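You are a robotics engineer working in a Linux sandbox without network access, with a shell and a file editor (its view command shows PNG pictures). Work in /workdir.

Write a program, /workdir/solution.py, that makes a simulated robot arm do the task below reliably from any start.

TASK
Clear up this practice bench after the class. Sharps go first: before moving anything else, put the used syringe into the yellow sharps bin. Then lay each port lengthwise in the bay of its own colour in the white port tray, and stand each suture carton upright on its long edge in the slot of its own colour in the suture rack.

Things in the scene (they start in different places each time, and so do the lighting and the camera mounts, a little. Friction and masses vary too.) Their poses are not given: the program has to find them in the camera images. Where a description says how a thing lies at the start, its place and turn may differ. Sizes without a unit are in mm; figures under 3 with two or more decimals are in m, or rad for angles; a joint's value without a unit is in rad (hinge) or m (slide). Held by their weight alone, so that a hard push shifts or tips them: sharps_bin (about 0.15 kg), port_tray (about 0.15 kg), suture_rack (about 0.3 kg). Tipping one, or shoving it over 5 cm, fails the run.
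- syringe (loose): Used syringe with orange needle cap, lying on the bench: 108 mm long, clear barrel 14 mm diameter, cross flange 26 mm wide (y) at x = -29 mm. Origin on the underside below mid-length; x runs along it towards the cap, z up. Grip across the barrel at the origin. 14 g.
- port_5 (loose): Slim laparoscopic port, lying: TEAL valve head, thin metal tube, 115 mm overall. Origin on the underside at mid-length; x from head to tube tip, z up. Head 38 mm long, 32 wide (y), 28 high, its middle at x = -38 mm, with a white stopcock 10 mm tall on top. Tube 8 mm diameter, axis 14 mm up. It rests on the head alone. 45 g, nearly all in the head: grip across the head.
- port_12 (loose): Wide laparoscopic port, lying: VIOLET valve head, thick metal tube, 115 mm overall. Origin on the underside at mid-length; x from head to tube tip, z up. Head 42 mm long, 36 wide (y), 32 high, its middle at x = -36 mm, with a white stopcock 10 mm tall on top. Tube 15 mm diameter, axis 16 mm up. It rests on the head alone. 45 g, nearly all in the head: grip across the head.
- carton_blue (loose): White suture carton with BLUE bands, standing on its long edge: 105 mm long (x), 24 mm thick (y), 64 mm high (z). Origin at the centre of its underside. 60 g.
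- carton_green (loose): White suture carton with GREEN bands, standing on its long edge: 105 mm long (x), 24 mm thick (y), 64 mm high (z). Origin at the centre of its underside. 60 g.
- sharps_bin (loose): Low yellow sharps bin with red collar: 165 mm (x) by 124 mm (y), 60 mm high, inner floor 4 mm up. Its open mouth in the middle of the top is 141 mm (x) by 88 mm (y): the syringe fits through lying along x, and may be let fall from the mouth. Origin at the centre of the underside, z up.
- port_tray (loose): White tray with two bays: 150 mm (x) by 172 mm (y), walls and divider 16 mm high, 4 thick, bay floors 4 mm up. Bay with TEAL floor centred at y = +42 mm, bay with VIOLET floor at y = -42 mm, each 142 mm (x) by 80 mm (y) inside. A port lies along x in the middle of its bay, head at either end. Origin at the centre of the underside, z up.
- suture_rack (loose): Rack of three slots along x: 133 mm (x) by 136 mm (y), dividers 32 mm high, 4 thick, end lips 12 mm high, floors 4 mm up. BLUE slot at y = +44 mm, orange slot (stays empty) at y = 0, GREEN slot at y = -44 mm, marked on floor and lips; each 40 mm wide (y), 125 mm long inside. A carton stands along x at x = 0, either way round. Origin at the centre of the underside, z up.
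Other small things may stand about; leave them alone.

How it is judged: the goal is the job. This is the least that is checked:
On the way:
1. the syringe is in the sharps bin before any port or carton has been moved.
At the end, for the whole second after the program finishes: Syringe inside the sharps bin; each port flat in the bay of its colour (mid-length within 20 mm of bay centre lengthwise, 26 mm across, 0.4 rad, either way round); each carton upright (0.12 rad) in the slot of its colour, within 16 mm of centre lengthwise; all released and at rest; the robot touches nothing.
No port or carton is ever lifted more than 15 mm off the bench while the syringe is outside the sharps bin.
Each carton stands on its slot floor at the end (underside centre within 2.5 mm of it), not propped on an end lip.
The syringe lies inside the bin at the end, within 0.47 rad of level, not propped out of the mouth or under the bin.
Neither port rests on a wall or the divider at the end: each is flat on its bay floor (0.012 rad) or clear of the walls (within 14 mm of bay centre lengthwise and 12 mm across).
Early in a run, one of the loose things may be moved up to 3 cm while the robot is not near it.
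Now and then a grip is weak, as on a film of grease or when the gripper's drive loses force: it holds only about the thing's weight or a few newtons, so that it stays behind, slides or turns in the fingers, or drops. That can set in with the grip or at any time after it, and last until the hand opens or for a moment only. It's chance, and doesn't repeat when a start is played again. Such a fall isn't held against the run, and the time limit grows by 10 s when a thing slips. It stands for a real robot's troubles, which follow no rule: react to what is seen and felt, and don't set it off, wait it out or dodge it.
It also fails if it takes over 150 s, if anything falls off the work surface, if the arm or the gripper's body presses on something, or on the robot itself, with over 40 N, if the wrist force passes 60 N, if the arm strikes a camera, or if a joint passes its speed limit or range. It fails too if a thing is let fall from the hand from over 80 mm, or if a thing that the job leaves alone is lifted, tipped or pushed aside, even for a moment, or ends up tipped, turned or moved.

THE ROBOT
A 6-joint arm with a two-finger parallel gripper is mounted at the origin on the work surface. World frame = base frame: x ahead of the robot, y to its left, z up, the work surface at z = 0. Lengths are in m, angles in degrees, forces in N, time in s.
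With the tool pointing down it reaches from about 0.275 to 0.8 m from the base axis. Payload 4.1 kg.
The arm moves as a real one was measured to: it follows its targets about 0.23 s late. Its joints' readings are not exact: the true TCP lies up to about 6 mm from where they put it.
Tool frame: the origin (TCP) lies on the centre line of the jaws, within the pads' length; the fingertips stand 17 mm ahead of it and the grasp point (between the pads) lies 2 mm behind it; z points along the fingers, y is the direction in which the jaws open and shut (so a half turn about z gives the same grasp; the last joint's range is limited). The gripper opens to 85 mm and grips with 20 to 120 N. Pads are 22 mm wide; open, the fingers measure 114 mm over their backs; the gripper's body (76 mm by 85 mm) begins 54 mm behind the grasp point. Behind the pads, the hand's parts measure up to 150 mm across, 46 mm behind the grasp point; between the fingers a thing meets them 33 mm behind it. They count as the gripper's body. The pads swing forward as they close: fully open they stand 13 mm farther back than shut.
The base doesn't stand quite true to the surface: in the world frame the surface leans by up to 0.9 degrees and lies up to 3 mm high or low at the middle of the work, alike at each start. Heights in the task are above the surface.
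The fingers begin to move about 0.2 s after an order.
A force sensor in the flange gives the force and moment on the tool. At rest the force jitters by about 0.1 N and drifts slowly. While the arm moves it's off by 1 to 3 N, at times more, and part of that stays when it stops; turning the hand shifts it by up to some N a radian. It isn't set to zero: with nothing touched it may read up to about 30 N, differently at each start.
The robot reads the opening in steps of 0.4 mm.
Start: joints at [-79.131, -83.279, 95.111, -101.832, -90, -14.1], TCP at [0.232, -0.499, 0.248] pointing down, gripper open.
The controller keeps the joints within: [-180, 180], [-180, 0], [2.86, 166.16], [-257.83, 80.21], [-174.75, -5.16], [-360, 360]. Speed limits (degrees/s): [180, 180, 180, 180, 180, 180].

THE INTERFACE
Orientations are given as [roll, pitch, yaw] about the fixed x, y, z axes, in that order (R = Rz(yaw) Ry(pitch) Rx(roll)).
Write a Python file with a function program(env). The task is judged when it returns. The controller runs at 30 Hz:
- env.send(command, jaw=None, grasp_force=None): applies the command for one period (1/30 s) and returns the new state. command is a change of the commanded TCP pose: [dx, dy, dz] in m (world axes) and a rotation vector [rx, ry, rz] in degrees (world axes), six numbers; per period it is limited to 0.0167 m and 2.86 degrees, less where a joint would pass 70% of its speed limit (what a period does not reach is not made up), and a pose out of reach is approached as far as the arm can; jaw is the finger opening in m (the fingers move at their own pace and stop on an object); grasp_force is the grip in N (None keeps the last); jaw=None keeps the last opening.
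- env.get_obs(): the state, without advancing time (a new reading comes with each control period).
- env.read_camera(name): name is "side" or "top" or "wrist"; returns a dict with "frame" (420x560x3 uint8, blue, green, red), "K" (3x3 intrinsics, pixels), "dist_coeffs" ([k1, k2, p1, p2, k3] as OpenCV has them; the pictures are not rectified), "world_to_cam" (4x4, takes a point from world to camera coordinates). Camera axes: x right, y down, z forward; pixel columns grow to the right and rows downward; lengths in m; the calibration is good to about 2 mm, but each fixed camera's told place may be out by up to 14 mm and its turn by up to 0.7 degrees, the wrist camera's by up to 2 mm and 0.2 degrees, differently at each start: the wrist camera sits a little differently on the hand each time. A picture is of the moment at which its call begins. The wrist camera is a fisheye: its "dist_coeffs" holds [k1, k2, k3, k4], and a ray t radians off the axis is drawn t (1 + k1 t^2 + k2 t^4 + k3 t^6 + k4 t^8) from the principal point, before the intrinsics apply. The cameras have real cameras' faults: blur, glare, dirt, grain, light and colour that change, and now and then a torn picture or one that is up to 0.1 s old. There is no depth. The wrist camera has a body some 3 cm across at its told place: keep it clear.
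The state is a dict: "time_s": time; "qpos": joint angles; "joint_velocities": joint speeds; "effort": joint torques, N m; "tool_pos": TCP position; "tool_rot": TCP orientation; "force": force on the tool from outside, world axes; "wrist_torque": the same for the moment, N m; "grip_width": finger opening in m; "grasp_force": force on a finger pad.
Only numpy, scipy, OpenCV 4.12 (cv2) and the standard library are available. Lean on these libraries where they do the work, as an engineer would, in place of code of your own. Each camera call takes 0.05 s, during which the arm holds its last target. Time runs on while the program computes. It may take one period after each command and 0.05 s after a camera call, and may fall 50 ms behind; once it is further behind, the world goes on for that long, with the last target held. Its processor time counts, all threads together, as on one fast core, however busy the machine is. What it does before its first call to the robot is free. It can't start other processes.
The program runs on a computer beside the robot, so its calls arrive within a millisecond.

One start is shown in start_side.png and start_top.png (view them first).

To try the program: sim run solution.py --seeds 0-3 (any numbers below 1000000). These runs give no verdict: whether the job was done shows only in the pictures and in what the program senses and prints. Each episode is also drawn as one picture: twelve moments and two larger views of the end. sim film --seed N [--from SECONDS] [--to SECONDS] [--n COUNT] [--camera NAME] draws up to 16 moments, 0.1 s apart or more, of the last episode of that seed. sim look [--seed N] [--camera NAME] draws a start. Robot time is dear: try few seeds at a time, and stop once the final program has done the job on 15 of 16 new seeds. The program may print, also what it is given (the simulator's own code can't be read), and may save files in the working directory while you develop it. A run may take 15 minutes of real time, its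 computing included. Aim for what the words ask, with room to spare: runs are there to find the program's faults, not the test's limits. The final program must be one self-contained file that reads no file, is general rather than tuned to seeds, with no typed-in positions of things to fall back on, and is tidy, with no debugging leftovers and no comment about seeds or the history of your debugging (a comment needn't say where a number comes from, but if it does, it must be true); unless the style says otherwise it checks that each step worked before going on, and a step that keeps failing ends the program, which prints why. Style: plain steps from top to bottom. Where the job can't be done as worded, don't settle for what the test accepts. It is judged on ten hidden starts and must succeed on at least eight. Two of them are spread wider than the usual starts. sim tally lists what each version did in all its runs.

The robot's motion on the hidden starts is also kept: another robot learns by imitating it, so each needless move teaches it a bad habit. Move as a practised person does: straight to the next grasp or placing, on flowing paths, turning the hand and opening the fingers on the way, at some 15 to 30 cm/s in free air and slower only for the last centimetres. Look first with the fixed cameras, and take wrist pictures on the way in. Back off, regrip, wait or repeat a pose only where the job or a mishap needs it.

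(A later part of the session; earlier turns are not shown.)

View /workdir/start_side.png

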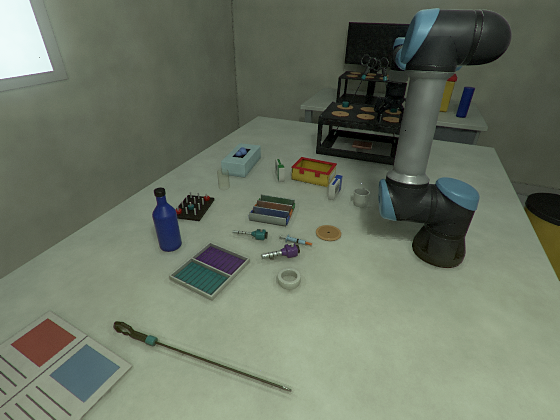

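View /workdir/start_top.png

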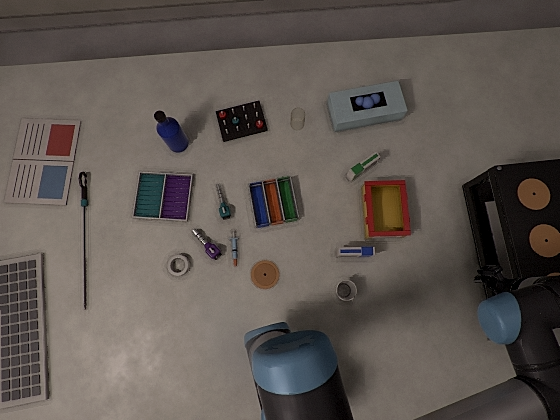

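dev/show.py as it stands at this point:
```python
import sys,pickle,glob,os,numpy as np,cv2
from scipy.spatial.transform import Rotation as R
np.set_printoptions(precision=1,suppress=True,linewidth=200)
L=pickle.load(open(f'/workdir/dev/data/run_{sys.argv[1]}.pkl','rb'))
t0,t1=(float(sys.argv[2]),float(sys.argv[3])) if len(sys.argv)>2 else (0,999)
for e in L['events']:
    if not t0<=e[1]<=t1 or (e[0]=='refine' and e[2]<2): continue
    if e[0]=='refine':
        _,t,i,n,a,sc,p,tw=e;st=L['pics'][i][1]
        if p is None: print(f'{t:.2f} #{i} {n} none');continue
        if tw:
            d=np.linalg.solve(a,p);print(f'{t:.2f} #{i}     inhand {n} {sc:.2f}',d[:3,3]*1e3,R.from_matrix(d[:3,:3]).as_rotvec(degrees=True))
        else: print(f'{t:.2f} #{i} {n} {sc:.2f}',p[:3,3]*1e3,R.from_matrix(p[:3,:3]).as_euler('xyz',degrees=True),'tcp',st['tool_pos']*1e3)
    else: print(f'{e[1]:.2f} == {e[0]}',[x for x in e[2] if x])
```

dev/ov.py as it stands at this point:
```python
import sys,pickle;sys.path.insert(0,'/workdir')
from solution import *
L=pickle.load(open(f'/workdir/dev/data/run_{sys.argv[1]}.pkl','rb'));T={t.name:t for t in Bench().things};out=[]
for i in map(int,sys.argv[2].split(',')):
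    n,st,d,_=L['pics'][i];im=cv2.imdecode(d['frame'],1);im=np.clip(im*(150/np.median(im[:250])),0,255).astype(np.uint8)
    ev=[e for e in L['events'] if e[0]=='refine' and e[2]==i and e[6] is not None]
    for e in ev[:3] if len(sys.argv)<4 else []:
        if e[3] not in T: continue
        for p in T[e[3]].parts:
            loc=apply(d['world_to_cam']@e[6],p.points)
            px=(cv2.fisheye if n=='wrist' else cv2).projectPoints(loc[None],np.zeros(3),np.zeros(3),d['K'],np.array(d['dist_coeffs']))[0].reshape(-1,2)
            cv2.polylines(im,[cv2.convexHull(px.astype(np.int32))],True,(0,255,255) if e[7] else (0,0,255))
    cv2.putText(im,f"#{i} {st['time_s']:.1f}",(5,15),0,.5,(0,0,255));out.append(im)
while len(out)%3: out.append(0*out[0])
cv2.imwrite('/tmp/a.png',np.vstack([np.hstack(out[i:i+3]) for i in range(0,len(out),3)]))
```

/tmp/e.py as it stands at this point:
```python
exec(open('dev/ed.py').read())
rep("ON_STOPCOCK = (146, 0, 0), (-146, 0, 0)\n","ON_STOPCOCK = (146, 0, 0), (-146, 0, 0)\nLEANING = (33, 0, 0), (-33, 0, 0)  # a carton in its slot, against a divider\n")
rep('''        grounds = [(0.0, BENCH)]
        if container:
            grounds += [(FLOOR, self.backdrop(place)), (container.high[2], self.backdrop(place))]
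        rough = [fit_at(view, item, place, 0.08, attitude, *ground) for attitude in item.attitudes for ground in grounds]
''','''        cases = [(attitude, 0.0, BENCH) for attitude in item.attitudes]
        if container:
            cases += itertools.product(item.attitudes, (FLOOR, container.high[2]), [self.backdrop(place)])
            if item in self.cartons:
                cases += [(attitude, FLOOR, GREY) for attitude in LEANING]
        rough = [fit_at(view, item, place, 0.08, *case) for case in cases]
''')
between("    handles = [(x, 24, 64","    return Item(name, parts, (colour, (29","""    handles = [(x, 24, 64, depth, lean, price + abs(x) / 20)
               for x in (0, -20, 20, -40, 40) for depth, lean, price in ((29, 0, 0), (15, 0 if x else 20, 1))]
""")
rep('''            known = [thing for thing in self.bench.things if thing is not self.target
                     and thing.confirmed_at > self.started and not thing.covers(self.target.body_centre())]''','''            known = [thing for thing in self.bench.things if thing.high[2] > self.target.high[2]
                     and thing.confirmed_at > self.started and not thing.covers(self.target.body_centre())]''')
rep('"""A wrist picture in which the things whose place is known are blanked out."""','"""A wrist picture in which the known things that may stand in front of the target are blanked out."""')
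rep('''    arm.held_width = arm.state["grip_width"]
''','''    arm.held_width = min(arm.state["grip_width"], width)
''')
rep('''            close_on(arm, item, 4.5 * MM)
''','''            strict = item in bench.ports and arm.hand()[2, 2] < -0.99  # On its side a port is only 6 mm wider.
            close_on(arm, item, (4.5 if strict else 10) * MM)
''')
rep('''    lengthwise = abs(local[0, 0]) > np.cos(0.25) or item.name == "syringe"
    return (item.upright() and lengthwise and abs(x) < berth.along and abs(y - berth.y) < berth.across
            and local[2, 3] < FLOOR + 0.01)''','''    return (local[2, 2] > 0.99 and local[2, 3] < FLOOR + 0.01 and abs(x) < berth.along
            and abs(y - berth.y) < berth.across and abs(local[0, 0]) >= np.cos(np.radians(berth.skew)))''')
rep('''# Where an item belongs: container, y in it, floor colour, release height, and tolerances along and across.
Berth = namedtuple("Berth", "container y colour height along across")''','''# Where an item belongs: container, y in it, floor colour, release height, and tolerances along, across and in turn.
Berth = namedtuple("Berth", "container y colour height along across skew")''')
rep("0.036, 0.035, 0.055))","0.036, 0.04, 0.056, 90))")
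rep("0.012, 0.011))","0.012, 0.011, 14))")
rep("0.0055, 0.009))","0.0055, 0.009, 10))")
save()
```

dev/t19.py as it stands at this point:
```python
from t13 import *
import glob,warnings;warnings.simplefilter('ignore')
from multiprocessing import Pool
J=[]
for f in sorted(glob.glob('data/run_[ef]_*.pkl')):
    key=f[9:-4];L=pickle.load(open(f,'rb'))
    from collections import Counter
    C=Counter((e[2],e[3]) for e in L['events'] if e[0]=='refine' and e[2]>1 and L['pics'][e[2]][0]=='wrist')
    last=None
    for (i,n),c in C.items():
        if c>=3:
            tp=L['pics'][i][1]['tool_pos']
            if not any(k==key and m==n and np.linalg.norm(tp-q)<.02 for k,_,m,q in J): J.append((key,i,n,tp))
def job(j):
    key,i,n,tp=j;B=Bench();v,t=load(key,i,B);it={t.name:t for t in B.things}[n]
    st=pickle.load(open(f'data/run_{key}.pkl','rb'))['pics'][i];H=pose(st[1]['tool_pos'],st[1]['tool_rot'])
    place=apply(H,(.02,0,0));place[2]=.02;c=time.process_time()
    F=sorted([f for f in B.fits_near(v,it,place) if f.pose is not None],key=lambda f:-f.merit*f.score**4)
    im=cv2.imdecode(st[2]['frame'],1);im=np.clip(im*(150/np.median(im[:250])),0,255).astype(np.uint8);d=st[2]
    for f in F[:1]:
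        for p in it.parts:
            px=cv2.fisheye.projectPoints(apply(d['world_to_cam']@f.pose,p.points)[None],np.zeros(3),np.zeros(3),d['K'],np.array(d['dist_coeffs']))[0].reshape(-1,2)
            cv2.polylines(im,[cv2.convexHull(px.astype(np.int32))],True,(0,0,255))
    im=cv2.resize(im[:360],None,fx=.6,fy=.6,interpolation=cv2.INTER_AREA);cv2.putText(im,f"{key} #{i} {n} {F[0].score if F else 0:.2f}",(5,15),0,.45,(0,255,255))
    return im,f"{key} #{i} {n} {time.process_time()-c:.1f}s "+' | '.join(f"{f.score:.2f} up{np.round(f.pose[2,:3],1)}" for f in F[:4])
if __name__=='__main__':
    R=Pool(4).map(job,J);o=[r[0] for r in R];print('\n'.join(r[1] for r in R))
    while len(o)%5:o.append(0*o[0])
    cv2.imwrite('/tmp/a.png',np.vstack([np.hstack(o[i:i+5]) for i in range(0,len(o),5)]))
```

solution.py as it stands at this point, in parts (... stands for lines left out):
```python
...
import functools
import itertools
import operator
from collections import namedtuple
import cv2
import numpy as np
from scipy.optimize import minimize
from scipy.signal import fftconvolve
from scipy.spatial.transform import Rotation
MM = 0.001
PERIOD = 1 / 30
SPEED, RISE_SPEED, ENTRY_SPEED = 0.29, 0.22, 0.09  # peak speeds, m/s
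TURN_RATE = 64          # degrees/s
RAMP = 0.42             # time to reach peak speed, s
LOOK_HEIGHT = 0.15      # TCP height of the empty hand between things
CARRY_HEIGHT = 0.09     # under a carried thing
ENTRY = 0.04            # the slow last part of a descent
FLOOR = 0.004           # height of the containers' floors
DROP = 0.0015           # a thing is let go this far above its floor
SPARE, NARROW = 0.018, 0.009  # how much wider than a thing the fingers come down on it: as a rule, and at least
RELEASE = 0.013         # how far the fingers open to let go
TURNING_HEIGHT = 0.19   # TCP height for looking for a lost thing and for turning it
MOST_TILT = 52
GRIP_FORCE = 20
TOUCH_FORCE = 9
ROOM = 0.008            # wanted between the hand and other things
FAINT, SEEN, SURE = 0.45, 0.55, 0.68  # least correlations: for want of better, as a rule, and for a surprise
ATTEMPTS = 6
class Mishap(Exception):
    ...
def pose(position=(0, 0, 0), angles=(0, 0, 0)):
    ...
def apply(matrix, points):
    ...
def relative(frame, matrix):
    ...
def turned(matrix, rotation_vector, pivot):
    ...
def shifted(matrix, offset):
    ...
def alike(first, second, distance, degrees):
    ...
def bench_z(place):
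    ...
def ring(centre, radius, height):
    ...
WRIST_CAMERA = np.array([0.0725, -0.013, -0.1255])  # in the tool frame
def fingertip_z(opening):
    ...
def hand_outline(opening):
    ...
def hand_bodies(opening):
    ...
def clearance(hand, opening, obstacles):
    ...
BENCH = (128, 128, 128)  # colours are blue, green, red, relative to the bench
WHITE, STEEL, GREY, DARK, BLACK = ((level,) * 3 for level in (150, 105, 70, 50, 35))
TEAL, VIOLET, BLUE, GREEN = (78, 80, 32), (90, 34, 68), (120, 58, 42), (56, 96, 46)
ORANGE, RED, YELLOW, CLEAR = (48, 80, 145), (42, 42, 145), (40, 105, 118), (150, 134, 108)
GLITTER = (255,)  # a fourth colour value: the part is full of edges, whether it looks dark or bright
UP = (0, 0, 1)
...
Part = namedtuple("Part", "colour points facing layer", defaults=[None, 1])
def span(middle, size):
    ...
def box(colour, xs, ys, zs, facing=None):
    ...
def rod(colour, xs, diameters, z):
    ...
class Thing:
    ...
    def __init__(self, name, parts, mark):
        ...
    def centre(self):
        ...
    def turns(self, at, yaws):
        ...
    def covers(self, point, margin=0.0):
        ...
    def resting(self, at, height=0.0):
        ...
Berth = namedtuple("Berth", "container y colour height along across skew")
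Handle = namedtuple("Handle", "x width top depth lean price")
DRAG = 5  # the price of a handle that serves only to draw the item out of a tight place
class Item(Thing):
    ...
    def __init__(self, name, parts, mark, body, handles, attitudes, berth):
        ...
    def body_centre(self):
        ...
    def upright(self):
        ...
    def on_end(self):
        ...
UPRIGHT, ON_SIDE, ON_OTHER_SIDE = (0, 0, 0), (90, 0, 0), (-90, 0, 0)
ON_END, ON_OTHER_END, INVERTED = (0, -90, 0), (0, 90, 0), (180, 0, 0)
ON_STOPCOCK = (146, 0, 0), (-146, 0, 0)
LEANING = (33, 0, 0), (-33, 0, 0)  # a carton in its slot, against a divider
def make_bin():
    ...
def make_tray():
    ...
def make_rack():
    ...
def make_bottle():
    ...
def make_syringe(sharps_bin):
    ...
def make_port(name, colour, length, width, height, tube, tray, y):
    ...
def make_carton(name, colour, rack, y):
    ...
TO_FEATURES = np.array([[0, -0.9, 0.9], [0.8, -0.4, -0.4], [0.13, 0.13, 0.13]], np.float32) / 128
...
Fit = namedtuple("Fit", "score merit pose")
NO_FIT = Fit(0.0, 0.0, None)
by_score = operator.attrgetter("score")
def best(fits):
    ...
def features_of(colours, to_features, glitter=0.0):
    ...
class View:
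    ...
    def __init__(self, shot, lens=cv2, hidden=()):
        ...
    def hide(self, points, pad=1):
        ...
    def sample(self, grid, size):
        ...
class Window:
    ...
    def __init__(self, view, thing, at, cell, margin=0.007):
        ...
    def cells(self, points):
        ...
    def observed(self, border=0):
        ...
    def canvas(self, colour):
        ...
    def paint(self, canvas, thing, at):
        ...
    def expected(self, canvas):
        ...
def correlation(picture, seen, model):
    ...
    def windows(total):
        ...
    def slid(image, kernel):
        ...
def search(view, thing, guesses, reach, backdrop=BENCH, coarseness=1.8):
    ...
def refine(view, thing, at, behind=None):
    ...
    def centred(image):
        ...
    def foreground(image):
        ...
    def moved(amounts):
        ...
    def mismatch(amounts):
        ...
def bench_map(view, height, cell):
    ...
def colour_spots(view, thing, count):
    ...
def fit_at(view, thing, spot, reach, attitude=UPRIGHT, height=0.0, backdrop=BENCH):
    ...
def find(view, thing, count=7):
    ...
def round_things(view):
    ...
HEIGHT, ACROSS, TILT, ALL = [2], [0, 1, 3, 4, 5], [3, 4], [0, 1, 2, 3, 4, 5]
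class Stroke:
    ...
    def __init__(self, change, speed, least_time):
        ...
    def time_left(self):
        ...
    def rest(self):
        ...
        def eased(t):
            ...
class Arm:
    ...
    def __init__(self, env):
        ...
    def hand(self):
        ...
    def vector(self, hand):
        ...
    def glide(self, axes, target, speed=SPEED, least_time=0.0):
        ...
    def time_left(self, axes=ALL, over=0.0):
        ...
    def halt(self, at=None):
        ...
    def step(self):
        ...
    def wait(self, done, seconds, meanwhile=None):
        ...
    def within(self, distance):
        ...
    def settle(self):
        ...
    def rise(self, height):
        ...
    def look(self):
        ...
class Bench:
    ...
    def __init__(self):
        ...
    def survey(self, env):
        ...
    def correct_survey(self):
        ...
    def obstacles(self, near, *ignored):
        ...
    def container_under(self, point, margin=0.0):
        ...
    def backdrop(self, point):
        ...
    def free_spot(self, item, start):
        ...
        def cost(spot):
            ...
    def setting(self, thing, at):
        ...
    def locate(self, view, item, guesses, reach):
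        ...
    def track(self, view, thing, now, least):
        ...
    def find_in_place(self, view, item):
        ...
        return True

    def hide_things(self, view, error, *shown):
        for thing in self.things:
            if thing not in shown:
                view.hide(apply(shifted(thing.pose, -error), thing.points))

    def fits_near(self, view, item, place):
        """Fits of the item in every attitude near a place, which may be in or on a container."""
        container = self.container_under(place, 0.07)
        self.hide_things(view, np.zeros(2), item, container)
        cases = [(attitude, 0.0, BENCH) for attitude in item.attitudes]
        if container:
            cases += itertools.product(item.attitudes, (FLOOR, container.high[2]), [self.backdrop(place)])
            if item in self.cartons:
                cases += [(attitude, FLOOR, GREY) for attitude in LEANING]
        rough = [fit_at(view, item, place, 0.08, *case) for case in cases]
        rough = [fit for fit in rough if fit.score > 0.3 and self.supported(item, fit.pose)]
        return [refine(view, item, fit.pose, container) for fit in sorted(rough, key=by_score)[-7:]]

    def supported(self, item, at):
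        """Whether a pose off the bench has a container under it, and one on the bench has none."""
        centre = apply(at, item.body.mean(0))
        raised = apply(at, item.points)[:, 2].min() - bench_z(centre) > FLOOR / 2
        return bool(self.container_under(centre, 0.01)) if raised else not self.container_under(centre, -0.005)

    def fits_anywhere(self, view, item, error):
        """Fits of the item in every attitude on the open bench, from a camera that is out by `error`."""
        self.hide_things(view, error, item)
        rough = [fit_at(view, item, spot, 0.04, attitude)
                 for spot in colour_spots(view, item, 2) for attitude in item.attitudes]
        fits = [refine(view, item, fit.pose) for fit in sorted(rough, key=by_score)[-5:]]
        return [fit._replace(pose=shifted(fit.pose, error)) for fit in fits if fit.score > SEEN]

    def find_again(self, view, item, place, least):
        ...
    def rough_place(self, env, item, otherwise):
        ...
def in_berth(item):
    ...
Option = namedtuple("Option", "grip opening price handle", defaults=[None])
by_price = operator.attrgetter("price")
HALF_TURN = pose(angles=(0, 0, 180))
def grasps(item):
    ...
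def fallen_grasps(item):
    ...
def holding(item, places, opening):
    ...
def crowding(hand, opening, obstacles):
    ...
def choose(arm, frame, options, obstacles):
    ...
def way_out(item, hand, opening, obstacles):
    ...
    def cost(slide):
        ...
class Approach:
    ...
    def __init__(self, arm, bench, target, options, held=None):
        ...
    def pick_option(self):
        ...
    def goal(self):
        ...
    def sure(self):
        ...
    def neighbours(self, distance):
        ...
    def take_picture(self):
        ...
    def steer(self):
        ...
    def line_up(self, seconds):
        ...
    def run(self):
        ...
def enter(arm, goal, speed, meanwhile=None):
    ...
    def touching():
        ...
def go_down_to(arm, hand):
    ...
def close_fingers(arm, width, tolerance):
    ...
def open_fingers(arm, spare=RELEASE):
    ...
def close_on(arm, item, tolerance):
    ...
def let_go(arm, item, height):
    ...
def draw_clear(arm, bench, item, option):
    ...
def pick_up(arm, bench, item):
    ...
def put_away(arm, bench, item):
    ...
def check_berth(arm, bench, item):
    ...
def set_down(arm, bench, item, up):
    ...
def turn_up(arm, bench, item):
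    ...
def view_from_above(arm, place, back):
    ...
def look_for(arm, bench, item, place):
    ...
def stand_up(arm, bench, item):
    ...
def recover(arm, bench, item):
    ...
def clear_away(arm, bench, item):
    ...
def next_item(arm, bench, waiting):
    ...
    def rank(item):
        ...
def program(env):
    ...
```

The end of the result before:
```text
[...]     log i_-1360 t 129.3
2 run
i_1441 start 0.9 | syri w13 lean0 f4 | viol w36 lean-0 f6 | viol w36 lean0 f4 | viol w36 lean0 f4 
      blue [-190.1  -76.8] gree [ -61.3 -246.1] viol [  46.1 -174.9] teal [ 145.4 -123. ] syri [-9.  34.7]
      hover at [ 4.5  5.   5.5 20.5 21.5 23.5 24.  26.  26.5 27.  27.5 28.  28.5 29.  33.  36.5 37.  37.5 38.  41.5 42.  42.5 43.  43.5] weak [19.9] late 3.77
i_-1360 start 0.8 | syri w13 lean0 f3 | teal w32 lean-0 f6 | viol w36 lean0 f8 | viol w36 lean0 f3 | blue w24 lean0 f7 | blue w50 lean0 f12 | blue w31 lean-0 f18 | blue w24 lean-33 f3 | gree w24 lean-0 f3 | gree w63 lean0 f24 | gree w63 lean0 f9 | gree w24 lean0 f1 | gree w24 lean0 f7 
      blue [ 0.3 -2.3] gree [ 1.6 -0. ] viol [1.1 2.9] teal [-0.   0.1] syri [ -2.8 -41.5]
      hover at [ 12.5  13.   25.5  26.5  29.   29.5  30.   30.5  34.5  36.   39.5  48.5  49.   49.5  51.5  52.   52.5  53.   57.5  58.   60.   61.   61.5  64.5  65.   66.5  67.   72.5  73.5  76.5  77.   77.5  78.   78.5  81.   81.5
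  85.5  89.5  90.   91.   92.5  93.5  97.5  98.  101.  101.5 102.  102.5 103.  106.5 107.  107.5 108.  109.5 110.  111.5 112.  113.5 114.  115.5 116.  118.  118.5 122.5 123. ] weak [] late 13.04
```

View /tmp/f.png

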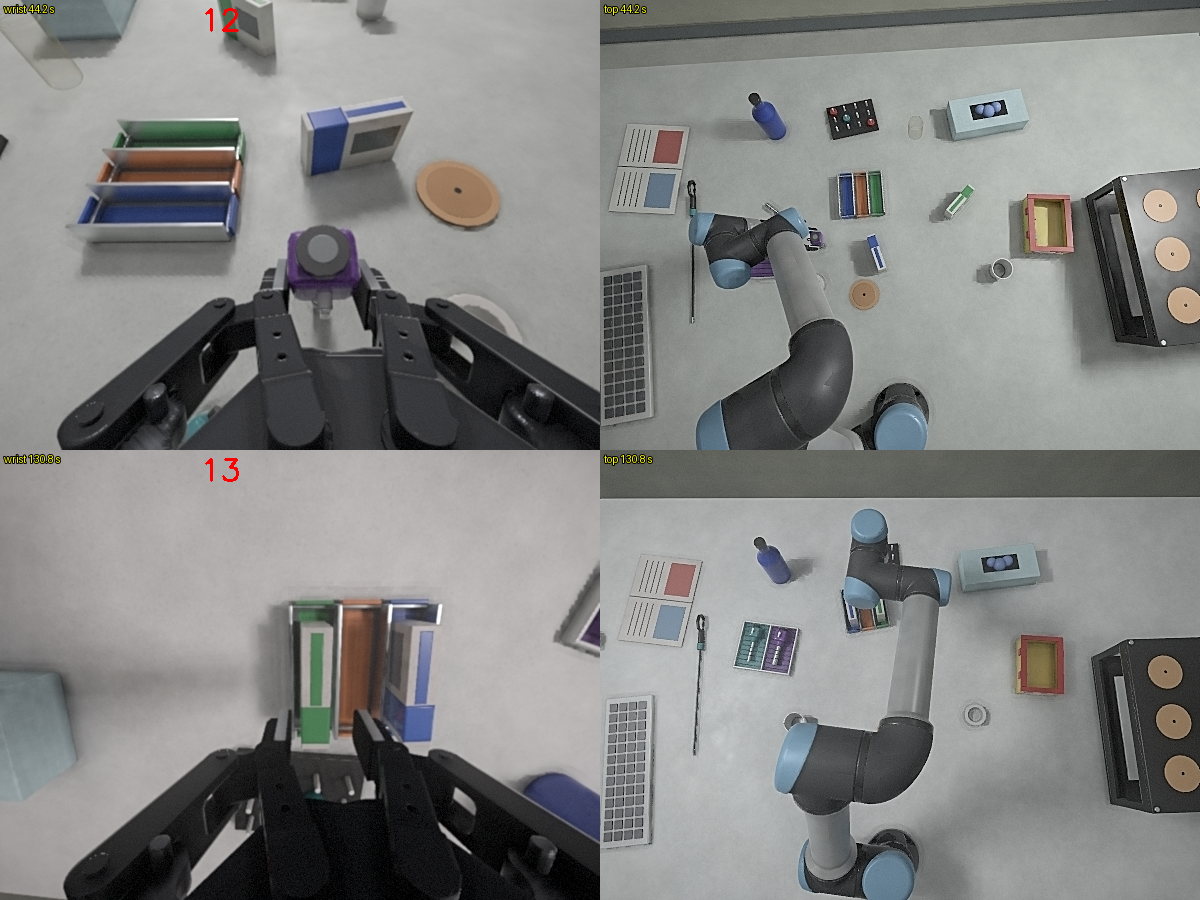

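```bash
cd /workdir && python3 dev/show.py i_1441 18.5 45 2>/dev/null| cut -c1-120 ; python3 dev/show.py i_-1360 24 40 2>/dev/null| cut -c1-120; python3 dev/show.py i_-1360 48 78 2>/dev/null| cut -c1-120 | grep -v -e none -e rack; sim film --seed 12 --from 18.5 --to 44 --n 16 --camera wrist
```

```text
18.53 #29 port tray 0.92 [446.6 420.9   6.5] [ 0.   0.  -6.3] tcp [517.2 292.5 111.6]
18.72 #30 port tray 0.92 [447.4 419.3   6.5] [ 0.   0.  -6.5] tcp [500.9 329.7 111.6]
18.90 #31 port tray 0.90 [447.7 419.9   6.5] [ 0.   0.  -6.5] tcp [487.8 357.2 110.1]
19.08 #32 port tray 0.90 [447.2 419.2   6.5] [ 0.   0.  -6.6] tcp [481.2 369.7 100.7]
20.30 #33 violet port none
20.30 == look_for ['violet port', 'inplace False']
21.38 #34 violet port 0.62 [503.9 396.8  47.3] [-146.     0.   116.4] tcp [463.8 375.3 188.7]
21.38 #34 violet port 0.43 [485.2 330.   40.8] [  90.     0.  -166.2] tcp [463.8 375.3 188.7]
21.38 #34 violet port 0.45 [389.3 341.2  79.9] [-91.3 -90.    0. ] tcp [463.8 375.3 188.7]
21.38 #34 violet port 0.43 [389.9 342.7  67.9] [-88.4 -90.    0. ] tcp [463.8 375.3 188.7]
21.38 #34 violet port 0.40 [485.6 336.2  10.8] [   0.     0.  -174.2] tcp [463.8 375.3 188.7]
21.38 #34 violet port 0.56 [524.7 389.7   7.8] [ 0.   0.  67.5] tcp [463.8 375.3 188.7]
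21.38 #34 violet port none
21.38 #34 violet port 0.57 [511.7 400.9  25.8] [90.   0.  68.8] tcp [463.8 375.3 188.7]
21.38 #34 violet port none
21.38 #34 violet port none
24.12 #35 violet port 0.38 [487.3 346.   11.5] [   0.     0.  -167.1] tcp [511.7 388.9 190. ]
24.12 #35 violet port 0.52 [529.3 355.8  64.9] [  7.1 -90.    0. ] tcp [511.7 388.9 190. ]
24.12 #35 violet port 0.56 [516.3 402.8  44.3] [146.    0.   73.8] tcp [511.7 388.9 190. ]
24.12 #35 violet port 0.62 [512.6 338.2  25.8] [-90.    0.  -70.7] tcp [511.7 388.9 190. ]
24.12 #35 violet port 0.63 [542.6 349.   25.8] [ 90.    0.  -71.4] tcp [511.7 388.9 190. ]
24.12 #35 violet port 0.63 [517.9 341.7  44.3] [-146.     0.   -69.9] tcp [511.7 388.9 190. ]
24.12 == look_for ['violet port']
30.49 == enter []
30.93 == close_on ['violet port']
34.83 == enter []
35.62 == let_go ['violet port']
35.62 == set_down ['violet port']
35.62 == turn_up ['violet port']
36.49 #36 violet port 0.57 [487.9 205.   24.3] [ 90.    0.  -71.8] tcp [468.5 220.7 188.7]
36.49 == look_for ['violet port', 'inplace True']
39.91 == enter []
40.34 == close_on ['violet port']
44.17 == enter []
24.05 #40 port tray 0.76 [602.1 382.1   9.1] [ 0.   0.  -7.4] tcp [617.6 298.9 107.7]
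24.23 #41 port tray 0.76 [602.3 383.9   9.1] [ 0.   0.  -7.3] tcp [626.8 320.2  98.9]
25.38 #42 violet port 0.34 [528.5 157.9   7.5] [  0.   0. 144.] tcp [633.6 337.8 107.3]
25.38 == look_for ['violet port', 'inplace False']
26.73 #43 violet port 0.62 [607.4 354.1  61.2] [146.    0.  160.4] tcp [579.  343.8 190. ]
26.73 #43 violet port 0.63 [613.  372.   49.2] [-146.     0.   161.4] tcp [579.  343.8 190. ]
26.73 #43 violet port 0.63 [606.7 354.9  49.2] [146.    0.  160.7] tcp [579.  343.8 190. ]
26.73 #43 violet port 0.31 [594.1 306.6  24.7] [  0.    0.  -15.2] tcp [579.  343.8 190. ]
26.73 #43 violet port 0.31 [591.5 304.9  12.7] [  0.    0.  -13.8] tcp [579.  343.8 190. ]
26.73 #43 violet port 0.29 [601.1 328.1  69.7] [131.5 -90.    0. ] tcp [579.  343.8 190. ]
26.73 #43 violet port 0.29 [592.1 332.4  81.7] [131.5 -90.    0. ] tcp [579.  343.8 190. ]
26.73 #43 violet port 0.31 [647.8 559.3  29.7] [  90.     0.  -172.9] tcp [579.  343.8 190. ]
26.73 #43 violet port 0.34 [643.4 580.9  48.3] [-146.     0.  -171.1] tcp [579.  343.8 190. ]
26.73 #43 violet port 0.35 [646.3 563.   48.2] [ 146.     0.  -171.6] tcp [579.  343.8 190. ]
26.73 #43 violet port none
26.73 #43 violet port none
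26.73 == look_for ['violet port']
31.86 == enter []
34.33 #44 violet port 0.25 [583.4 336.4  70. ] [118.1 -90.    0. ] tcp [592.1 366.9 190. ]
34.33 #44 violet port 0.63 [597.4 362.8  61.4] [-146.     0.   149.9] tcp [592.1 366.9 190. ]
34.33 #44 violet port 0.63 [589.6 347.4  61.4] [146.    0.  151.1] tcp [592.1 366.9 190. ]
34.33 #44 violet port 0.65 [595.1 362.8  49.4] [-146.     0.   150.8] tcp [592.1 366.9 190. ]
34.33 #44 violet port 0.65 [586.2 347.1  49.4] [146.   -0.  150.6] tcp [592.1 366.9 190. ]
34.33 #44 violet port 0.70 [592.  356.   24.9] [  0.    0.  152.8] tcp [592.1 366.9 190. ]
34.33 #44 violet port 0.72 [589.5 355.7  12.9] [  0.    0.  152.7] tcp [592.1 366.9 190. ]
34.33 == look_for ['violet port']
34.33 #45 violet port 0.72 [589.3 355.7  12.9] [  0.    0.  152.7] tcp [590.3 367.3 190. ]
35.77 #45 port tray 0.76 [604.1 382.9   9.1] [ 0.   0.  -8.2] tcp [590.3 367.3 190. ]
35.88 #46 violet port 0.72 [589.5 355.6  12.9] [  0.    0.  152.9] tcp [590.4 367.2 190. ]
35.96 #46 port tray 0.76 [604.2 382.9   9.1] [ 0.   0.  -8.1] tcp [590.4 367.2 190. ]
36.06 #47 violet port 0.73 [589.4 355.4  12.9] [  0.    0.  152.8] tcp [593.1 364.8 190.1]
36.24 #48 violet port 0.73 [589.5 355.7  12.9] [  0.    0.  152.3] tcp [604.  355.2 190. ]
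36.42 #49 violet port 0.68 [590.2 354.8  12.9] [  0.    0.  152.7] tcp [615.7 344.6 189.1]
36.61 #50 violet port 0.69 [589.  355.3  12.9] [  0.    0.  152.8] tcp [620.4 340.1 181.4]
36.79 #51 violet port 0.69 [588.4 356.3  12.9] [  0.    0.  152.4] tcp [622.1 338.8 162.7]
36.98 #52 violet port 0.69 [588.6 355.8  12.9] [  0.    0.  152.8] tcp [622.3 338.6 136.3]
37.16 #53 violet port 0.72 [588.1 356.   12.9] [  0.    0.  152.9] tcp [621.6 338.9 109.5]
37.34 #54 violet port 0.71 [587.1 356.6  12.9] [  0.    0.  153.4] tcp [621.2 339.1  88.7]
38.02 == enter []
38.33 == close_on ['violet port']
38.76 #55 port tray 0.69 [602.9 383.5   9.1] [ 0.   0.  -7.8] tcp [619.6 340.2  54.5]
38.94 #56 port tray 0.70 [602.5 382.3   9.1] [ 0.   0.  -7.8] tcp [620.  340.3  79. ]
39.12 #57 port tray 0.73 [603.1 382.4   9.1] [ 0.   0.  -7.7] tcp [620.5 340.1 100. ]
39.31 #58 port tray 0.74 [602.8 382.3   9.1] [ 0.   0.  -6.2] tcp [622.8 339.4 110.6]
39.49 #59 port tray 0.74 [603.4 383.7   9.1] [ 0.   0.  -8.5] tcp [627.1 338.  110.8]
39.67 #60 port tray 0.74 [603.3 382.4   9.1] [ 0.   0.  -8.2] tcp [631.3 337.  100.6]
48.54 == look_for ['blue carton', 'inplace False']
49.66 #75 blue carton 0.44 [761.7 101.5  19.7] [ 33.    0.  179.2] tcp [705.1 110.6 189.1]
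49.66 #75 blue carton 0.69 [702.1 113.9  19.6] [-33.   -0.    0.7] tcp [705.1 110.6 189.1]
49.66 #75 blue carton 0.79 [706.9  92.   53.1] [-90.    0.    6.5] tcp [705.1 110.6 189.1]
49.66 #75 blue carton 0.79 [699.8 155.6  53.1] [90.   0.   6.4] tcp [705.1 110.6 189.1]
49.66 #75 blue carton 0.78 [704.3  92.   25.1] [-90.   0.  10.] tcp [705.1 110.6 189.1]
49.66 #75 blue carton 0.77 [693.2 155.1  25.1] [90.   0.   9.7] tcp [705.1 110.6 189.1]
49.66 #75 blue carton 0.83 [757.2 154.9  73.1] [-180.    0. -159.] tcp [705.1 110.6 189.1]
49.66 == look_for ['blue carton']
54.58 == enter []
55.02 == close_on ['blue carton']
57.75 #76 blue carton 0.59 [711.7  99.8  19.3] [-33.    0.    4.8] tcp [683.8 121.3 188.9]
57.75 #76 blue carton 0.74 [765.9 143.7 104.8] [ 180.    0. -161.] tcp [683.8 121.3 188.9]
57.75 #76 blue carton 0.66 [705.7 141.2  24.9] [90.   0.   9.5] tcp [683.8 121.3 188.9]
57.75 #76 blue carton 0.66 [716.4  78.   24.8] [-90.    0.    9.8] tcp [683.8 121.3 188.9]
57.75 #76 blue carton 0.67 [709.2 133.6   8.8] [0.  0.  3.9] tcp [683.8 121.3 188.9]
57.75 #76 blue carton 0.80 [765.1 142.1  76.8] [-180.     0.  -165.3] tcp [683.8 121.3 188.9]
57.75 #76 blue carton 0.81 [766.1 140.3  72.8] [ 180.     0.  -170.3] tcp [683.8 121.3 188.9]
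57.75 == look_for ['blue carton']
62.81 == enter []
65.08 #77 blue carton 0.57 [770.6 151.2 105.8] [ 180.     0.  -150.6] tcp [729.4 133.4 189.2]
65.08 #77 blue carton 0.66 [712.9  99.5  20.3] [-33.    0.    5.4] tcp [729.4 133.4 189.2]
65.08 #77 blue carton 0.58 [765.  147.4  77.8] [ 180.     0.  -155.3] tcp [729.4 133.4 189.2]
65.08 #77 blue carton 0.59 [717.  135.8  41.8] [0.  0.  0.9] tcp [729.4 133.4 189.2]
65.08 #77 blue carton 0.70 [710.6 133.9   9.8] [0.  0.  4.6] tcp [729.4 133.4 189.2]
65.08 #77 blue carton 0.58 [763.5 148.2  73.8] [-180.     0.  -153.4] tcp [729.4 133.4 189.2]
65.08 #77 blue carton 0.69 [711.5 134.1  13.8] [0.  0.  4.5] tcp [729.4 133.4 189.2]
65.08 == look_for ['blue carton']
65.08 #78 blue carton 0.71 [710.6 133.8   9.8] [0.  0.  4.6] tcp [727.8 133.5 190. ]
66.68 #79 blue carton 0.71 [710.6 133.8   9.8] [0.  0.  4.6] tcp [727.8 133.5 190. ]
66.87 #80 blue carton 0.73 [710.4 134.    9.8] [0.  0.  4.9] tcp [724.6 133.5 189.9]
67.05 #81 blue carton 0.75 [710.1 134.2   9.8] [0.  0.  4.6] tcp [716.5 133.7 190. ]
67.23 #82 blue carton 0.75 [710.4 133.5   9.8] [0.  0.  4.8] tcp [712.  133.9 189. ]
67.42 #83 blue carton 0.76 [710.1 134.4   9.8] [0.  0.  4.8] tcp [710.8 134.  180.9]
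67.60 #84 blue carton 0.76 [710.  134.1   9.8] [0.  0.  5.5] tcp [710.6 133.8 162.2]
67.78 #85 blue carton 0.76 [709.9 134.4   9.8] [0.  0.  5.3] tcp [710.5 134.  139.1]
68.60 == enter []
69.20 == close_on ['blue carton']
71.12 == enter []
71.75 == let_go ['blue carton']
71.75 #91 blue carton 0.46 [726.3 111.2  13.7] [-0.  -0.   7.3] tcp [728.8 111.9  93.5]
71.90 #92 blue carton 0.45 [727.3 111.3  13.7] [-0.  -0.   8.2] tcp [729.2 111.9 111.6]
72.05 #93 blue carton 0.48 [727.5 110.8  13.7] [-0. -0.  8.] tcp [729.2 111.9 128.8]
72.20 #94 blue carton 0.49 [726.9 110.7  13.7] [-0.  -0.   8.2] tcp [729.2 111.9 141.1]
72.35 #95 blue carton 0.50 [726.5 110.7  13.7] [-0.  -0.   8.1] tcp [729.  111.9 147.1]
73.37 #96 blue carton 0.38 [632.1  92.5  61.7] [-11.7  90.    0. ] tcp [710.4 109.4 189. ]
73.37 #96 blue carton 0.59 [731.7  76.   19.7] [-33.    0.    8.6] tcp [710.4 109.4 189. ]
73.37 #96 blue carton 0.32 [730.8 114.7  41.2] [ 0.   0.  14.7] tcp [710.4 109.4 189. ]
73.37 #96 blue carton 0.42 [749.2 157.9  73.2] [180.    0.  -53.3] tcp [710.4 109.4 189. ]
73.37 #96 blue carton 0.49 [783.7 120.2  77.2] [180.    0.  152.6] tcp [710.4 109.4 189. ]
73.37 #96 blue carton 0.44 [795.1 139.7 105.2] [180.    0.  177.1] tcp [710.4 109.4 189. ]
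73.37 #96 blue carton 0.54 [727.  110.8  13.2] [0.  0.  8.9] tcp [710.4 109.4 189. ]
73.37 #96 blue carton 0.53 [811.5 360.   11.2] [  0.    0.  -16.6] tcp [710.4 109.4 189. ]
73.37 #96 blue carton 0.43 [867.7 299.2  65.1] [-38.5 -90.    0. ] tcp [710.4 109.4 189. ]
73.37 #96 blue carton 0.55 [806.8 348.9  75.2] [180.    0.    0.1] tcp [710.4 109.4 189. ]
73.37 #96 blue carton 0.53 [810.8 359.1  11.5] [  0.    0.  -15.2] tcp [710.4 109.4 189. ]
73.37 #96 blue carton 0.57 [805.7 348.6  75.5] [180.    0.    3.6] tcp [710.4 109.4 189. ]
73.37 == look_for ['blue carton']
73.37 #97 blue carton 0.56 [731.6  75.7  19.7] [-33.    0.    7.8] tcp [708.9 109.2 190. ]
76.41 #98 blue carton 0.55 [731.6  75.7  19.7] [-33.    0.    7.8] tcp [708.9 109.3 190. ]
76.59 #99 blue carton 0.55 [731.2  75.8  19.7] [-33.    0.    7.2] tcp [709.2 109.5 190. ]
76.78 #100 blue carton 0.57 [731.1  75.5  19.7] [-33.    0.    7.3] tcp [710.4 111.5 189.8]
76.96 #101 blue carton 0.60 [730.9  76.4  19.7] [-33.    0.    7.4] tcp [712.9 115.8 189.3]
77.14 #102 blue carton 0.59 [730.3  76.4  19.7] [-33.    0.    6.1] tcp [716.2 121.3 188.9]
77.33 #103 blue carton 0.60 [729.1  77.3  19.7] [-33.    0.    5.9] tcp [719.6 126.9 188.9]
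77.51 #104 blue carton 0.61 [730.1  77.3  19.7] [-33.    0.    7.6] tcp [722.2 131.2 189.4]
77.69 #105 blue carton 0.61 [729.5  77.2  19.7] [-33.    0.    6.9] tcp [723.2 133.5 189.7]
77.88 #106 blue carton 0.61 [730.8  77.6  19.7] [-33.    0.    8.5] tcp [722.9 134.2 189.9]
picture: /workdir/pics/part_6_12.png
```

```bash
cd /workdir && python3 dev/ov.py i_1441 34,35,36 x; cp /tmp/a.png /tmp/b.png; python3 dev/ov.py i_-1360 43,44,75,76,92,96 x; python3 -c "
import cv2,numpy as np;cv2.imwrite('/tmp/a.png',np.vstack([cv2.imread('/tmp/b.png'),cv2.imread('/tmp/a.png')]))"
```

View /tmp/a.png

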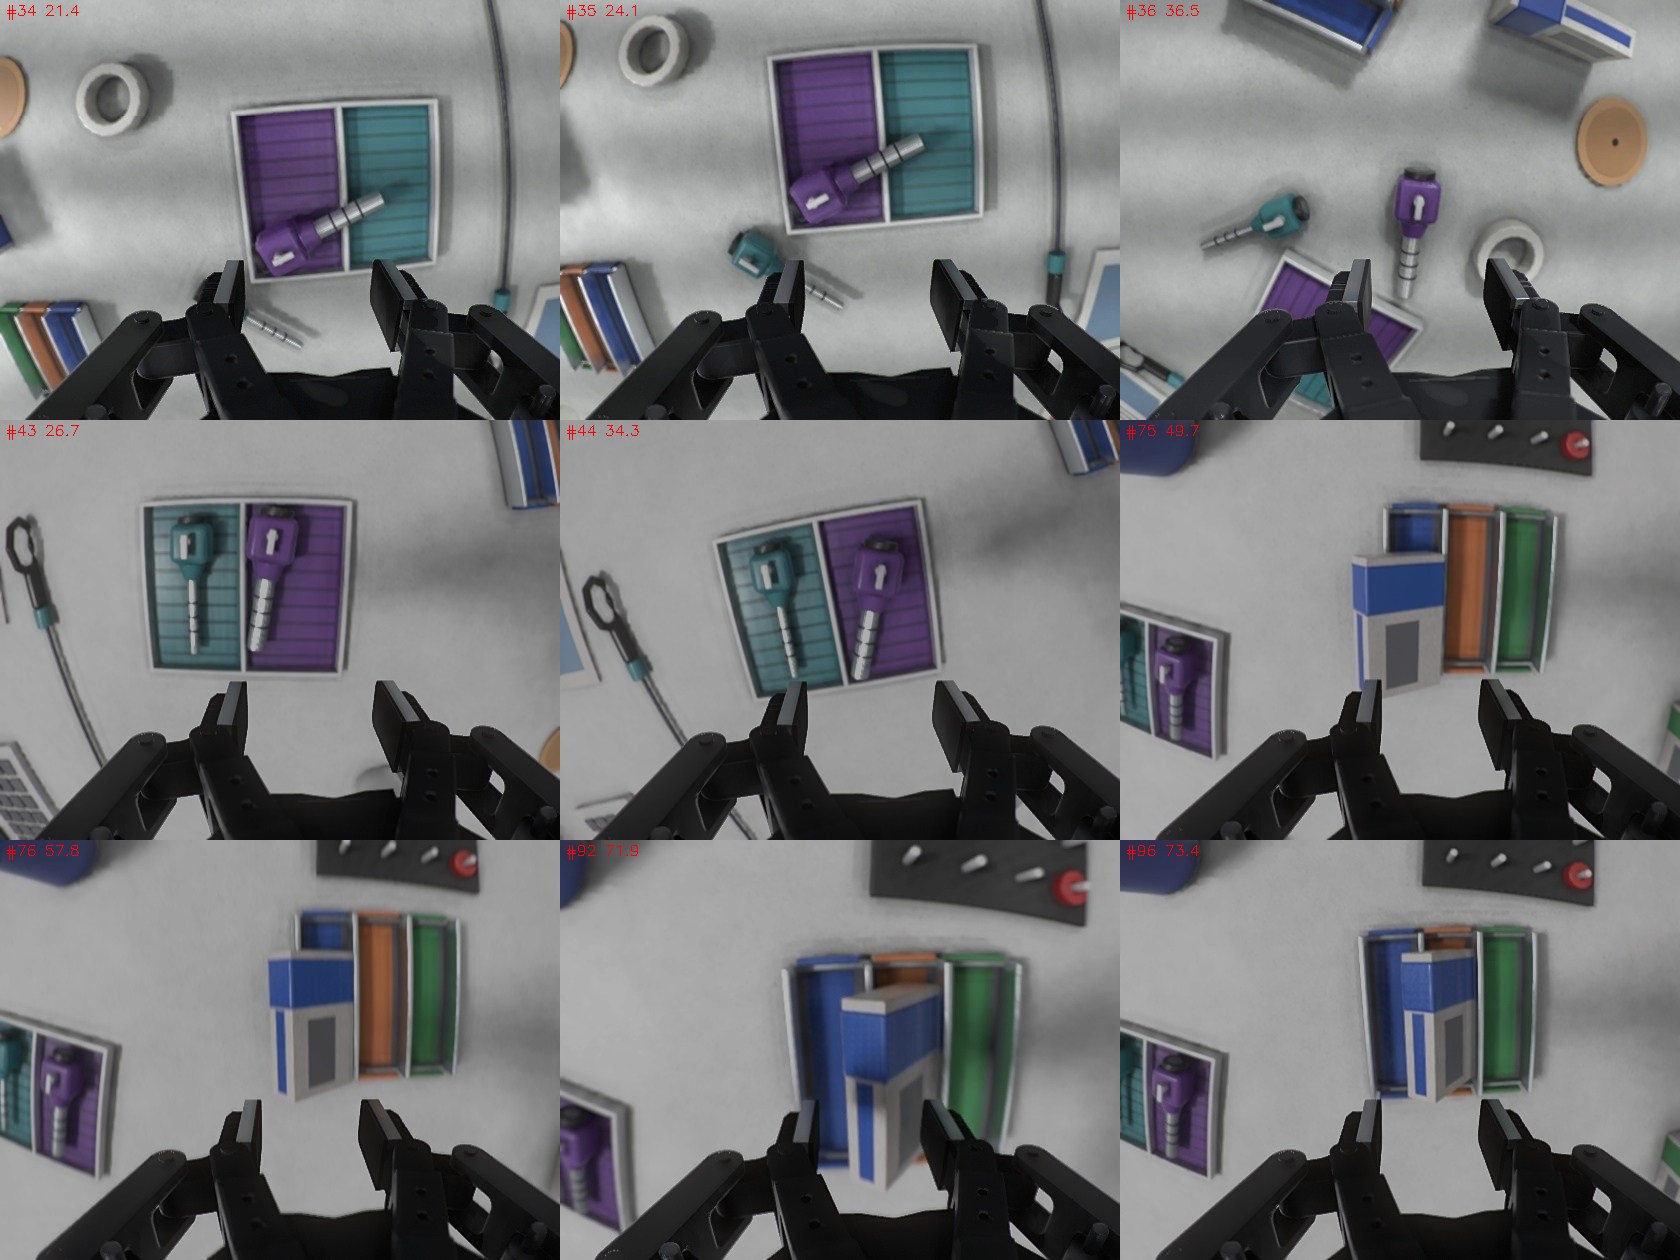

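```bash
cd /workdir && cat > /tmp/e.py <<'E'
exec(open('dev/ed.py').read())
rep("LEANING = (33, 0, 0), (-33, 0, 0)  # a carton in its slot, against a divider","LEANING = [(roll, 0, 0) for roll in (35, -35, 50, -50)]  # a carton against a divider, on the floor or on an end lip")
between("    def fits_near(","    def supported(",'''    def fits_near(self, view, item, place):
        """Fits of the item in every attitude near a place, which may be in or on a container."""
        container = self.container_under(place, 0.07)
        self.hide_things(view, np.zeros(2), item, container)
        attitudes = [attitude for attitude in item.attitudes if not (container and attitude == INVERTED)]
        cases = [(attitude, 0.0) for attitude in attitudes]
        if container:
            cases += itertools.product(attitudes + (LEANING if item in self.cartons else []), [FLOOR])
            cases += itertools.product(attitudes, [container.high[2]])

        def fits_within(spot, reach, cases):
            rough = [fit_at(view, item, spot, reach, attitude, height, self.backdrop(spot) if height else BENCH)
                     for attitude, height in cases]
            rough = [fit for fit in rough if fit.score > 0.3 and self.supported(item, fit.pose)]
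            return [refine(view, item, fit.pose, container) for fit in sorted(rough, key=by_score)[-7:]]

        # Walls can draw a wide search away from the item, so a narrow one follows round the best find.
        fits = fits_within(place, 0.08, [case for case in cases if case[1] <= FLOOR])
        if best(fits).score > 0.3:
            fits += fits_within(apply(best(fits).pose, item.mark), item.reach, cases)
        return fits

''')
rep("item.reach","0.4 * np.ptp(item.body[:, 2])")
save()
E
python3 /tmp/e.py; cd dev; sed -i "s/run_\[ef\]_/run_[fhi]_/; s/place=apply(H,(.02,0,0))/place=apply(H,(.02,0,0))/" t19.py; python3 t19.py
```

View /tmp/a.png

```text
f_-6488 #33 violet port 5.2s 0.61 up[0. 0. 1.] | 0.61 up[0. 0. 1.] | 0.60 up[0. 0. 1.] | 0.49 up[ 0.   0.6 -0.8]
f_-6488 #34 violet port 5.3s 0.62 up[0. 0. 1.] | 0.59 up[0. 0. 1.] | 0.45 up[ 0.   0.6 -0.8] | 0.46 up[ 0.  -0.6 -0.8]
f_-6488 #59 violet port 6.6s 0.61 up[0. 0. 1.] | 0.61 up[0. 0. 1.] | 0.61 up[0. 0. 1.] | 0.60 up[1. 0. 0.]
f_-6488 #88 violet port 4.1s 0.61 up[0. 0. 1.] | 0.60 up[0. 0. 1.] | 0.60 up[0. 0. 1.] | 0.48 up[ 0.   0.6 -0.8]
f_-6488 #89 violet port 6.5s 0.60 up[0. 0. 1.] | 0.56 up[1. 0. 0.] | 0.56 up[1. 0. 0.] | 0.44 up[ 0.   0.6 -0.8]
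f_-6488 #122 teal port 5.2s 0.84 up[0. 0. 1.] | 0.84 up[0. 0. 1.] | 0.76 up[0. 1. 0.] | 0.76 up[ 0. -1.  0.]
f_-6488 #135 teal port 6.6s 0.77 up[ 0. -1.  0.] | 0.77 up[ 0.  -0.6 -0.8] | 0.76 up[0. 1. 0.] | 0.76 up[ 0.   0.6 -0.8]
f_-6488 #137 teal port 3.0s 0.78 up[0. 0. 1.] | 0.78 up[0. 0. 1.] | 0.70 up[ 0. -1.  0.] | 0.70 up[ 0. -1.  0.]
f_-6488 #166 blue carton 7.0s 0.89 up[0. 1. 0.] | 0.89 up[0. 1. 0.] | 0.89 up[ 0. -1.  0.] | 0.83 up[ 0. -1.  0.]
f_359 #28 teal port 5.1s 0.85 up[0. 0. 1.] | 0.84 up[0. 0. 1.] | 0.79 up[ 0. -1.  0.] | 0.79 up[ 0. -1.  0.]
f_359 #93 blue carton 6.4s 0.83 up[0. 0. 1.] | 0.83 up[0. 0. 1.] | 0.74 up[1. 0. 0.] | 0.59 up[0. 1. 0.]
f_359 #95 blue carton 2.3s 0.90 up[0. 0. 1.] | 0.90 up[0. 0. 1.] | 0.83 up[ 0.  0. -1.] | 0.65 up[ 0.  0. -1.]
h_-3576 #62 green carton 6.3s 0.87 up[1. 0. 0.] | 0.76 up[-1.  0.  0.] | 0.60 up[ 0. -1.  0.] | 0.60 up[0. 1. 0.]
h_-3576 #63 green carton 7.4s 0.80 up[ 0. -1.  0.] | 0.80 up[0. 1. 0.] | 0.79 up[ 0. -1.  0.] | 0.70 up[0. 1. 0.]
h_-3576 #65 green carton 3.4s 0.88 up[ 0. -1.  0.] | 0.87 up[ 0. -1.  0.] | 0.86 up[0. 1. 0.] | 0.76 up[0. 1. 0.]
h_-3576 #66 green carton 2.6s 0.87 up[ 0. -1.  0.] | 0.86 up[ 0. -1.  0.] | 0.86 up[0. 1. 0.] | 0.77 up[0. 1. 0.]
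h_1441 #19 syringe 0.5s 0.15 up[0. 0. 1.]
h_1441 #20 syringe 0.4s 0.21 up[0. 0. 1.]
h_1441 #23 syringe 0.5s 0.21 up[0. 0. 1.]
h_1441 #90 teal port 6.1s 0.70 up[ 0.   0.6 -0.8] | 0.70 up[ 0.   0.6 -0.8] | 0.70 up[ 0.   0.6 -0.8] | 0.70 up[ 0.  -0.6 -0.8]
h_1441 #120 blue carton 7.8s 0.83 up[ 0.  -0.6  0.8] | 0.83 up[ 0.  -0.6  0.8] | 0.77 up[ 0.  -0.8  0.6] | 0.76 up[ 0.  -0.8  0.6]
h_1441 #130 blue carton 8.0s 0.83 up[ 0.  -0.6  0.8] | 0.83 up[ 0.  -0.6  0.8] | 0.75 up[ 0.  -0.8  0.6] | 0.75 up[ 0.  -0.8  0.6]
i_-1360 #43 violet port 6.1s 0.69 up[0. 0. 1.] | 0.68 up[0. 0. 1.] | 0.64 up[ 0.   0.6 -0.8] | 0.63 up[ 0.   0.6 -0.8]
i_-1360 #44 violet port 6.6s 0.71 up[0. 0. 1.] | 0.71 up[0. 0. 1.] | 0.70 up[0. 0. 1.] | 0.65 up[ 0.   0.6 -0.8]
i_-1360 #75 blue carton 8.2s 0.81 up[ 0.  -0.8  0.6] | 0.81 up[ 0.  -0.8  0.6] | 0.79 up[ 0. -1.  0.] | 0.78 up[ 0. -1.  0.]
i_-1360 #76 blue carton 7.8s 0.75 up[ 0.  -0.8  0.6] | 0.75 up[ 0.  -0.8  0.6] | 0.68 up[ 0. -1.  0.] | 0.67 up[ 0. -1.  0.]
i_-1360 #77 blue carton 7.9s 0.69 up[ 0.  -0.8  0.6] | 0.69 up[ 0.  -0.8  0.6] | 0.71 up[0. 0. 1.] | 0.71 up[0. 0. 1.]
i_-1360 #136 green carton 7.9s 0.81 up[ 0. -1.  0.] | 0.81 up[ 0. -1.  0.] | 0.70 up[0. 1. 0.] | 0.70 up[0. 1. 0.]
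i_1441 #34 violet port 6.4s 0.65 up[0. 0. 1.] | 0.63 up[ 0.   0.6 -0.8] | 0.62 up[ 0.  -0.6 -0.8] | 0.62 up[ 0.   0.6 -0.8]
i_1441 #35 violet port 3.7s 0.29 up[0. 0. 1.]
```

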